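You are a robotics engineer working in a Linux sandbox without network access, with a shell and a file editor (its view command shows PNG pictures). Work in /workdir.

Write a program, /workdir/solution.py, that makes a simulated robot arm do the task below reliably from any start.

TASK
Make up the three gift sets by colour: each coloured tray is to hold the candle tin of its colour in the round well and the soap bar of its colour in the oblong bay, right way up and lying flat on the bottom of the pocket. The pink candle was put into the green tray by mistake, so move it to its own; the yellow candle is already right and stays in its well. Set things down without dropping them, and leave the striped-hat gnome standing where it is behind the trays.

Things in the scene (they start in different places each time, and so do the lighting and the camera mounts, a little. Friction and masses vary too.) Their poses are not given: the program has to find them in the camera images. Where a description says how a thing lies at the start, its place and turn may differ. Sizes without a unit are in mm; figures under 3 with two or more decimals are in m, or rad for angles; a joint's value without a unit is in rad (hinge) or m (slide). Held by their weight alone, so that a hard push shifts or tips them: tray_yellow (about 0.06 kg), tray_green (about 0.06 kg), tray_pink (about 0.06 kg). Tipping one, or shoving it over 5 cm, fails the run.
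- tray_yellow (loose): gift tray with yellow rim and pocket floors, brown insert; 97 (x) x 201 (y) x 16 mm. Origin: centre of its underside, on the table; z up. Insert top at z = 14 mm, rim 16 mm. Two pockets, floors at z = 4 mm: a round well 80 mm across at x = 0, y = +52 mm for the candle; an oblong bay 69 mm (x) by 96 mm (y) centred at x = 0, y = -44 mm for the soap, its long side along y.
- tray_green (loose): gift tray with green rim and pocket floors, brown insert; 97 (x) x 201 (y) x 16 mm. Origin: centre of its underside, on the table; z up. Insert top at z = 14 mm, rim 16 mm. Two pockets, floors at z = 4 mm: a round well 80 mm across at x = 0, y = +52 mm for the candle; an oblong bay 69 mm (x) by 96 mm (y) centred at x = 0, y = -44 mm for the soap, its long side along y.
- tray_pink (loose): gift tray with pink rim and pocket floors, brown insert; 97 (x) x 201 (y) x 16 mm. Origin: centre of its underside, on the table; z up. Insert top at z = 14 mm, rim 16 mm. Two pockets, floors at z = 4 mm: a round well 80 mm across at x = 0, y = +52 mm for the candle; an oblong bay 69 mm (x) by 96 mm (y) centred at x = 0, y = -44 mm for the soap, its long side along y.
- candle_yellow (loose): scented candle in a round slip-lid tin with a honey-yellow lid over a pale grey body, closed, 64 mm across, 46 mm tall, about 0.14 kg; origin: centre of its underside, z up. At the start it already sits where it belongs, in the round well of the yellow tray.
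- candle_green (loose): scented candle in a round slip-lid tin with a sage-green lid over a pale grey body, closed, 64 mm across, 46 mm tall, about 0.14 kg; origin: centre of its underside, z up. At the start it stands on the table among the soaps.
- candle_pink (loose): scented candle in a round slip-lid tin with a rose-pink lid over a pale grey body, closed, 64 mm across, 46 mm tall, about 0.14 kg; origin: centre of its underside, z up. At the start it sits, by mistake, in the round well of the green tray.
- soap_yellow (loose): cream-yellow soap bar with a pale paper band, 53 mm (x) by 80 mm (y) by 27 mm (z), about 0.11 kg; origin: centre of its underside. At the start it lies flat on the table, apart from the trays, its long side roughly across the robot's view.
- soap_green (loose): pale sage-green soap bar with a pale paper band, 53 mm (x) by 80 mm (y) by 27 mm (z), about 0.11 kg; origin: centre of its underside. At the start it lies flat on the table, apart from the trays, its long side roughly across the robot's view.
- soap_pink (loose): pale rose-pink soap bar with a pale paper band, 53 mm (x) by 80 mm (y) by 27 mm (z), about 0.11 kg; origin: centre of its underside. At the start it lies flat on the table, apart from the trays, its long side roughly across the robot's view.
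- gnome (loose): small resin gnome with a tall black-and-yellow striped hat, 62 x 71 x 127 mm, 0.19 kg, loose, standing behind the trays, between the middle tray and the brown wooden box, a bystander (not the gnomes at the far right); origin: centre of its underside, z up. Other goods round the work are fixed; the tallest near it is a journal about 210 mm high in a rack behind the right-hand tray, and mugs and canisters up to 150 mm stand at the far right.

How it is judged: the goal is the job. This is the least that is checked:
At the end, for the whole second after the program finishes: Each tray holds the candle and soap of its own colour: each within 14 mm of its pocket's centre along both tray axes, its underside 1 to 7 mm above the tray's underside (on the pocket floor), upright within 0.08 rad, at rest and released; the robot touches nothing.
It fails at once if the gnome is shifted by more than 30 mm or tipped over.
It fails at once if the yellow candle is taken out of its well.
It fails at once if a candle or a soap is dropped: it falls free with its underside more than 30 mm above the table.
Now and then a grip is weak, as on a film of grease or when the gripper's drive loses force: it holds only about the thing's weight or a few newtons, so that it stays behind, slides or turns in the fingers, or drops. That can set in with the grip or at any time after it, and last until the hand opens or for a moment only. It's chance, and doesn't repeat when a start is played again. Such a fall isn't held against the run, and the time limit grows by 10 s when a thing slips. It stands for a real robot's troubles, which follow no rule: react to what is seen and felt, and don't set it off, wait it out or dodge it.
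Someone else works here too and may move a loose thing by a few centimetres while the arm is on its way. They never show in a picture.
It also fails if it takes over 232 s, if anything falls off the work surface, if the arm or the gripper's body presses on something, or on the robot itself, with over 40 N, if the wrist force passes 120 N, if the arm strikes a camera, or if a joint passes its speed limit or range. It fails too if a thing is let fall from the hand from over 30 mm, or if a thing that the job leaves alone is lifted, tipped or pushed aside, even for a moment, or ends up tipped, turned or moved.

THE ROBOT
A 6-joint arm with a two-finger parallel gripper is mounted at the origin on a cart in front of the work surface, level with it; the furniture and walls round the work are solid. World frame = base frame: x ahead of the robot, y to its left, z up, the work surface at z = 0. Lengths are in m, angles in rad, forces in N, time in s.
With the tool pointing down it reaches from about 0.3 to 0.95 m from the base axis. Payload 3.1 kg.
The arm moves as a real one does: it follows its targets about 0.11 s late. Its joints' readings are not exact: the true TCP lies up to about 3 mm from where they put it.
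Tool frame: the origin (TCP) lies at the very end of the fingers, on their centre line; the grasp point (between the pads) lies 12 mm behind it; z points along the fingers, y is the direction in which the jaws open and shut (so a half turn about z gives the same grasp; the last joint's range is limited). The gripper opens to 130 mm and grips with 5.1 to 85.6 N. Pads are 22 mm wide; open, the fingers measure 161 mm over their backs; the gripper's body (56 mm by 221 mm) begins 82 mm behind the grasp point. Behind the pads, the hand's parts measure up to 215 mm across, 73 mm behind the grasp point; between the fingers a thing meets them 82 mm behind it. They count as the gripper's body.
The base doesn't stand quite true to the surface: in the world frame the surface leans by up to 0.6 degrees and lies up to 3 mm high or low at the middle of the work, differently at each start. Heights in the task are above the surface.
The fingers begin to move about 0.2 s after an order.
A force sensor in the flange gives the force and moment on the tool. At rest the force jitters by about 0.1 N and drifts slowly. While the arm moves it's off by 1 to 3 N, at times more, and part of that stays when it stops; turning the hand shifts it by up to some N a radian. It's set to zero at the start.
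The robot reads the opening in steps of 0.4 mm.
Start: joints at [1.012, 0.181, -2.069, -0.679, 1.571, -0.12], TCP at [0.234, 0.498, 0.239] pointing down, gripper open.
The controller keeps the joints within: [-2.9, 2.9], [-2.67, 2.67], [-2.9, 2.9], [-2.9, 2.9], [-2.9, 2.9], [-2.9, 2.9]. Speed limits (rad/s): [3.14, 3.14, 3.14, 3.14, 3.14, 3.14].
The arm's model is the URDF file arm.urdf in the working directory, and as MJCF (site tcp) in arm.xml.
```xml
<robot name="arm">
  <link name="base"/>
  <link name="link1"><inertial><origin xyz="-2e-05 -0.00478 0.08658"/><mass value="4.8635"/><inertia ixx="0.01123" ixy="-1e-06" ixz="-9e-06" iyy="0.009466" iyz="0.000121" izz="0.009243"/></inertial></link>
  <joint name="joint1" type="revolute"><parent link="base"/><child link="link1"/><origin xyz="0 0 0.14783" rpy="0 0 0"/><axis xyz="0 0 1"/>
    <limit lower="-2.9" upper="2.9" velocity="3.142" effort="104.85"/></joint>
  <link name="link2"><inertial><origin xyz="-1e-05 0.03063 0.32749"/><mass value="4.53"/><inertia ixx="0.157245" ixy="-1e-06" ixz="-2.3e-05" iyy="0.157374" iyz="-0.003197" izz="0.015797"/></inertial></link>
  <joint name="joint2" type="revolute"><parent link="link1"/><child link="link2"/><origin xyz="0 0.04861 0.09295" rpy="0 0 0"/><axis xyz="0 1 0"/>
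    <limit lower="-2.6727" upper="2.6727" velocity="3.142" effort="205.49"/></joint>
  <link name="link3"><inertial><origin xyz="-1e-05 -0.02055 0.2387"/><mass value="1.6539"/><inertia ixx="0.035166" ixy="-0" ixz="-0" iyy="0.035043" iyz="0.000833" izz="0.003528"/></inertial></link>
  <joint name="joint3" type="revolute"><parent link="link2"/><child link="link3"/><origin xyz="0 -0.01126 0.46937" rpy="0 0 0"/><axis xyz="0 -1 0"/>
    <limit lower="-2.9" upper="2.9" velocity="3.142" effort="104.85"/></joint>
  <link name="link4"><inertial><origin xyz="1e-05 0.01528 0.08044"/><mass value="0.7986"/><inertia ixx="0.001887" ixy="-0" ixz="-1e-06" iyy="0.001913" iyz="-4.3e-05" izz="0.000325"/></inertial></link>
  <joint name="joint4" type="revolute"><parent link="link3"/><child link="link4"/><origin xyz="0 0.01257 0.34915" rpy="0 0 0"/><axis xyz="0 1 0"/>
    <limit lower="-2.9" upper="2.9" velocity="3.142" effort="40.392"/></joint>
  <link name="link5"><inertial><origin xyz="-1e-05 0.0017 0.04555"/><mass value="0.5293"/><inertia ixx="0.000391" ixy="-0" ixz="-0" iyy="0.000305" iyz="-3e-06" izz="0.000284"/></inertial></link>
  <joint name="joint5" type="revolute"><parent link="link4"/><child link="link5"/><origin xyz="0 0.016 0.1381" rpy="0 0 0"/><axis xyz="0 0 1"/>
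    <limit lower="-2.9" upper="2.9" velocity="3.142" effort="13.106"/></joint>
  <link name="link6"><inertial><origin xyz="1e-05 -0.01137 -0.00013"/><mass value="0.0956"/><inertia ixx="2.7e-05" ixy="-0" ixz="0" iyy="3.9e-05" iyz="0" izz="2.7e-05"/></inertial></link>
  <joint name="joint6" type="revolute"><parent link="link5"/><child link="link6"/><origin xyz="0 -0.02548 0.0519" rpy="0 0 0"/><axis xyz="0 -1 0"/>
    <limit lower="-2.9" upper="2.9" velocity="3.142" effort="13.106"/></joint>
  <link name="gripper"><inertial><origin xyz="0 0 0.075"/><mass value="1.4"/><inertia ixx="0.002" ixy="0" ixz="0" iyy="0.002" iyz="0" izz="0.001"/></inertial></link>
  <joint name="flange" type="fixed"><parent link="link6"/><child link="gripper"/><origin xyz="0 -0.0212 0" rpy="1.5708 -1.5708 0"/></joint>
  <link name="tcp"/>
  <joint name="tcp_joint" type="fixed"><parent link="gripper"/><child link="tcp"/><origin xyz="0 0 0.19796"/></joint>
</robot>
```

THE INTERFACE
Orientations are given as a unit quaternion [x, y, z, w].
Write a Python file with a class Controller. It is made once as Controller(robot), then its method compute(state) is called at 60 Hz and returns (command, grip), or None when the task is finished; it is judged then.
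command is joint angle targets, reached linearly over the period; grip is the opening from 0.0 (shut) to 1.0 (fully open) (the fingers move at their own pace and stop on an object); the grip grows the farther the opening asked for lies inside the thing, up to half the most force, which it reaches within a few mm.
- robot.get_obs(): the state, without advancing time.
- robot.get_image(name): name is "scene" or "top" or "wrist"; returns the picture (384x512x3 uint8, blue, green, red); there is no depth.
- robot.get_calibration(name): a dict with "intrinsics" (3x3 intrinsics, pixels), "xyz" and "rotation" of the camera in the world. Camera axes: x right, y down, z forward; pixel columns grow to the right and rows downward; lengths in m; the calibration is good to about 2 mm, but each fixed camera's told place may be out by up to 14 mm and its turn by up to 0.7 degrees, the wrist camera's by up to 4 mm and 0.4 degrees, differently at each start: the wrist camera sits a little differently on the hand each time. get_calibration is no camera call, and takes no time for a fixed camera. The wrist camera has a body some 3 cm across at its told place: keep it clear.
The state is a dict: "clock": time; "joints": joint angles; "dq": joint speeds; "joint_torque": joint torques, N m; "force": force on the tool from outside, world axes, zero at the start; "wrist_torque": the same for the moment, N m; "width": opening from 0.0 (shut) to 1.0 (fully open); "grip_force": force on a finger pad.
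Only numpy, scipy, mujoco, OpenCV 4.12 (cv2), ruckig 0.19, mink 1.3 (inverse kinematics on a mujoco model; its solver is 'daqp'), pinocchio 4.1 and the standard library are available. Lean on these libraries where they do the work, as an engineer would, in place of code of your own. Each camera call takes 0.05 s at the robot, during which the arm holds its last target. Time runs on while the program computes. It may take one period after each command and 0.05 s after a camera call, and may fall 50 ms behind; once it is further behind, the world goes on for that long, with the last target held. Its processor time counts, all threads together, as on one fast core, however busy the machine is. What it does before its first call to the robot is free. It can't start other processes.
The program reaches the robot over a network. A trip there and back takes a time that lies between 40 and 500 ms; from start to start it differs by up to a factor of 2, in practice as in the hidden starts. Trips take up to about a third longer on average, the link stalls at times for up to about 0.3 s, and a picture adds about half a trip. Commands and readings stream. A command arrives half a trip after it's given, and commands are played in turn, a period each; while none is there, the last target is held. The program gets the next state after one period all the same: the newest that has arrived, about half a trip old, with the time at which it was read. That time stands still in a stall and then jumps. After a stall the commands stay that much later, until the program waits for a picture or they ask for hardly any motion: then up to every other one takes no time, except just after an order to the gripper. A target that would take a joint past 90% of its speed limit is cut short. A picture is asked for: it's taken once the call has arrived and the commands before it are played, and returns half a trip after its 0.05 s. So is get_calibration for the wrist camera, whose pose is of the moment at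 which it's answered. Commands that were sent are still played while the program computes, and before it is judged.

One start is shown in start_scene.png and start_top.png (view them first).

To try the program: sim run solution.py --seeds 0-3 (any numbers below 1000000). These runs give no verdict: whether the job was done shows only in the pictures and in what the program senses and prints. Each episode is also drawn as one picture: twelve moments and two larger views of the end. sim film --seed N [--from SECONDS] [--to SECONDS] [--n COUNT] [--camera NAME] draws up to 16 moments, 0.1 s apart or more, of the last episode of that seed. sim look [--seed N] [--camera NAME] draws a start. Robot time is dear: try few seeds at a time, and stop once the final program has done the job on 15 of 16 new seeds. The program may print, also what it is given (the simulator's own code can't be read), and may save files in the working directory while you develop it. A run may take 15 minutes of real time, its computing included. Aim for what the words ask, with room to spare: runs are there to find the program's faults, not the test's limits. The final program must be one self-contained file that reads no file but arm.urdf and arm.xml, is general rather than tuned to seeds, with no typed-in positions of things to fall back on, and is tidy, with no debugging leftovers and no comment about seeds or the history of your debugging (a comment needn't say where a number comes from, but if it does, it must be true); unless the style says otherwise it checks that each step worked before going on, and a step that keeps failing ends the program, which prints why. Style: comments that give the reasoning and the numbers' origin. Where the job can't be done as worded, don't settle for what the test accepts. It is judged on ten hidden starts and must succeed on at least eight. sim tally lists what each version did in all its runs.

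View /workdir/start_scene.png

View /workdir/start_top.png

```bash
cd /workdir; ls -la; cat arm.xml; sim --help; nproc; python -V
```

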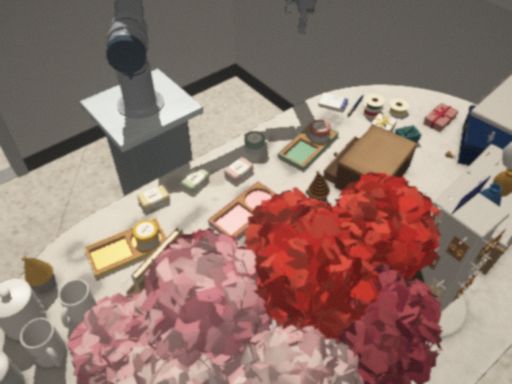

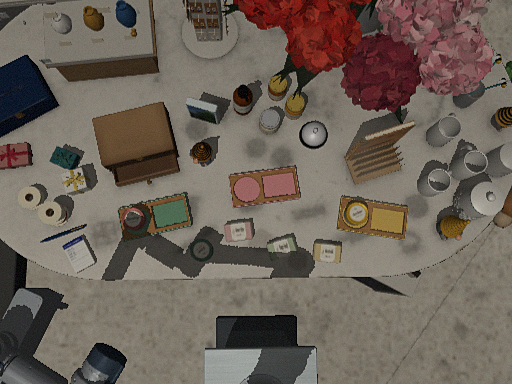

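```text
total 680
drwxr-xr-x  3 agent agent   4096 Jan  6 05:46 .
drwxr-xr-x 23 root  root    4096 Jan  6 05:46 ..
-rw-r--r--  1 agent agent   3044 Jan  1  1970 arm.urdf
-rw-r--r--  1 agent agent   2080 Jan  1  1970 arm.xml
drwxr-xr-x  2 agent agent   4096 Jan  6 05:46 pics
-rw-r--r--  1 agent agent 303465 Jan  1  1970 start_scene.png
-rw-r--r--  1 agent agent 367509 Jan  1  1970 start_top.png
<mujoco model="arm">
  <compiler angle="radian" eulerseq="XYZ"/>
  <worldbody>
    <body name="link1" pos="0 0 0.14783" euler="0 0 0">
      <joint name="joint1" axis="0 0 1" range="-2.9 2.9" armature="0.55"/>
      <inertial pos="-2e-05 -0.00478 0.08658" mass="4.8635" fullinertia="0.01123 0.009466 0.009243 -1e-06 -9e-06 0.000121"/>
      <body name="link2" pos="0 0.04861 0.09295" euler="0 0 0">
        <joint name="joint2" axis="0 1 0" range="-2.6727 2.6727" armature="1.2"/>
        <inertial pos="-1e-05 0.03063 0.32749" mass="4.53" fullinertia="0.157245 0.157374 0.015797 -1e-06 -2.3e-05 -0.003197"/>
        <body name="link3" pos="0 -0.01126 0.46937" euler="0 0 0">
          <joint name="joint3" axis="0 -1 0" range="-2.9 2.9" armature="0.336"/>
          <inertial pos="-1e-05 -0.02055 0.2387" mass="1.6539" fullinertia="0.035166 0.035043 0.003528 -0 -0 0.000833"/>
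          <body name="link4" pos="0 0.01257 0.34915" euler="0 0 0">
            <joint name="joint4" axis="0 1 0" range="-2.9 2.9" armature="0.0649"/>
            <inertial pos="1e-05 0.01528 0.08044" mass="0.7986" fullinertia="0.001887 0.001913 0.000325 -0 -1e-06 -4.3e-05"/>
            <body name="link5" pos="0 0.016 0.1381" euler="0 0 0">
              <joint name="joint5" axis="0 0 1" range="-2.9 2.9" armature="0.021"/>
              <inertial pos="-1e-05 0.0017 0.04555" mass="0.5293" fullinertia="0.000391 0.000305 0.000284 -0 -0 -3e-06"/>
              <body name="link6" pos="0 -0.02548 0.0519" euler="0 0 0">
                <joint name="joint6" axis="0 -1 0" range="-2.9 2.9" armature="0.0128"/>
                <inertial pos="1e-05 -0.01137 -0.00013" mass="0.0956" fullinertia="2.7e-05 3.9e-05 2.7e-05 -0 0 0"/>
                <body name="gripper" pos="0 -0.0212 0" euler="1.5708 -1.5708 0">
                  <inertial pos="0 0 0.075" mass="1.4" diaginertia="0.002 0.002 0.001"/>
                  <site name="tcp" pos="0 0 0.19796"/>
                </body>
              </body>
            </body>
          </body>
        </body>
      </body>
    </body>
  </worldbody>
</mujoco>usage: sim [-h] {run,look,film,tally} ...

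positional arguments:
  {run,look,film,tally}

options:
  -h, --help            show this help message and exit
4
Python 3.13.15
```

```bash
cd /workdir; sim run --help; sim look --help; sim film --help; sim tally --help; ls pics; sim look --seed 1 --camera top; sim look --seed 1 --camera wrist; ls pics
```

```text
usage: sim run [-h] [--seeds SEEDS] [--film] program

positional arguments:
  program

options:
  -h, --help     show this help message and exit
  --seeds SEEDS
  --film
usage: sim look [-h] [--seed SEED] [--camera CAMERA]

options:
  -h, --help       show this help message and exit
  --seed SEED
  --camera CAMERA
usage: sim film [-h] [--seed SEED] [--from START] [--to STOP] [--n N]
                [--camera CAMERA]

options:
  -h, --help       show this help message and exit
  --seed SEED
  --from START
  --to STOP
  --n N
  --camera CAMERA
usage: sim tally [-h] [program]

positional arguments:
  program

options:
  -h, --help  show this help message and exit
picture: /workdir/pics/look_1.png
picture: /workdir/pics/look_2.png
look_1.png
look_2.png
```

View /workdir/pics/look_1.png

View /workdir/pics/look_2.png

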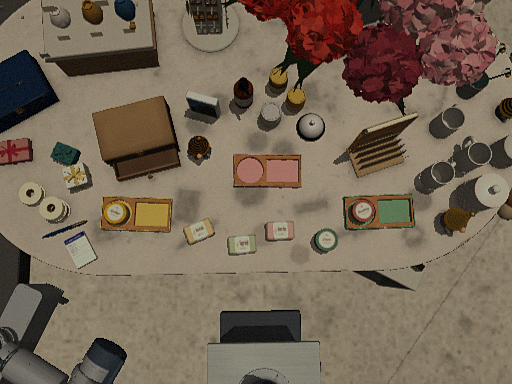

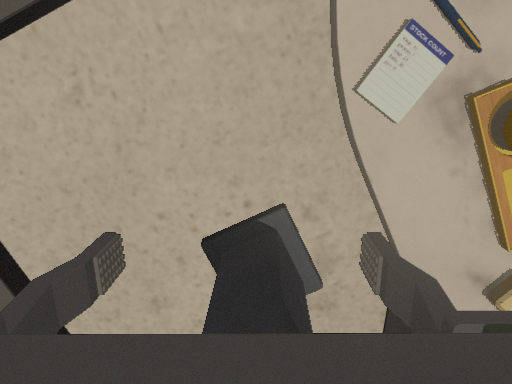

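```bash
cd /workdir; for s in 2 3 4 5 6 7 8 9 10 11 12 13; do sim look --seed $s --camera top; done; python -c "
import cv2,numpy as np
ims=[cv2.imread(f'pics/look_{i}.png') for i in range(3,15)]
print(ims[0].shape)
ims=[cv2.resize(i[90:300,40:480],None,fx=1.5,fy=1.5,interpolation=cv2.INTER_CUBIC) for i in ims]
cv2.imwrite('m.png',np.vstack([np.hstack(ims[i:i+3]) for i in range(0,12,3)]))"
```

View /workdir/m.png

```text
picture: /workdir/pics/look_3.png
picture: /workdir/pics/look_4.png
picture: /workdir/pics/look_5.png
picture: /workdir/pics/look_6.png
picture: /workdir/pics/look_7.png
picture: /workdir/pics/look_8.png
picture: /workdir/pics/look_9.png
picture: /workdir/pics/look_10.png
picture: /workdir/pics/look_11.png
picture: /workdir/pics/look_12.png
picture: /workdir/pics/look_13.png
picture: /workdir/pics/look_14.png
(384, 512, 3)
```

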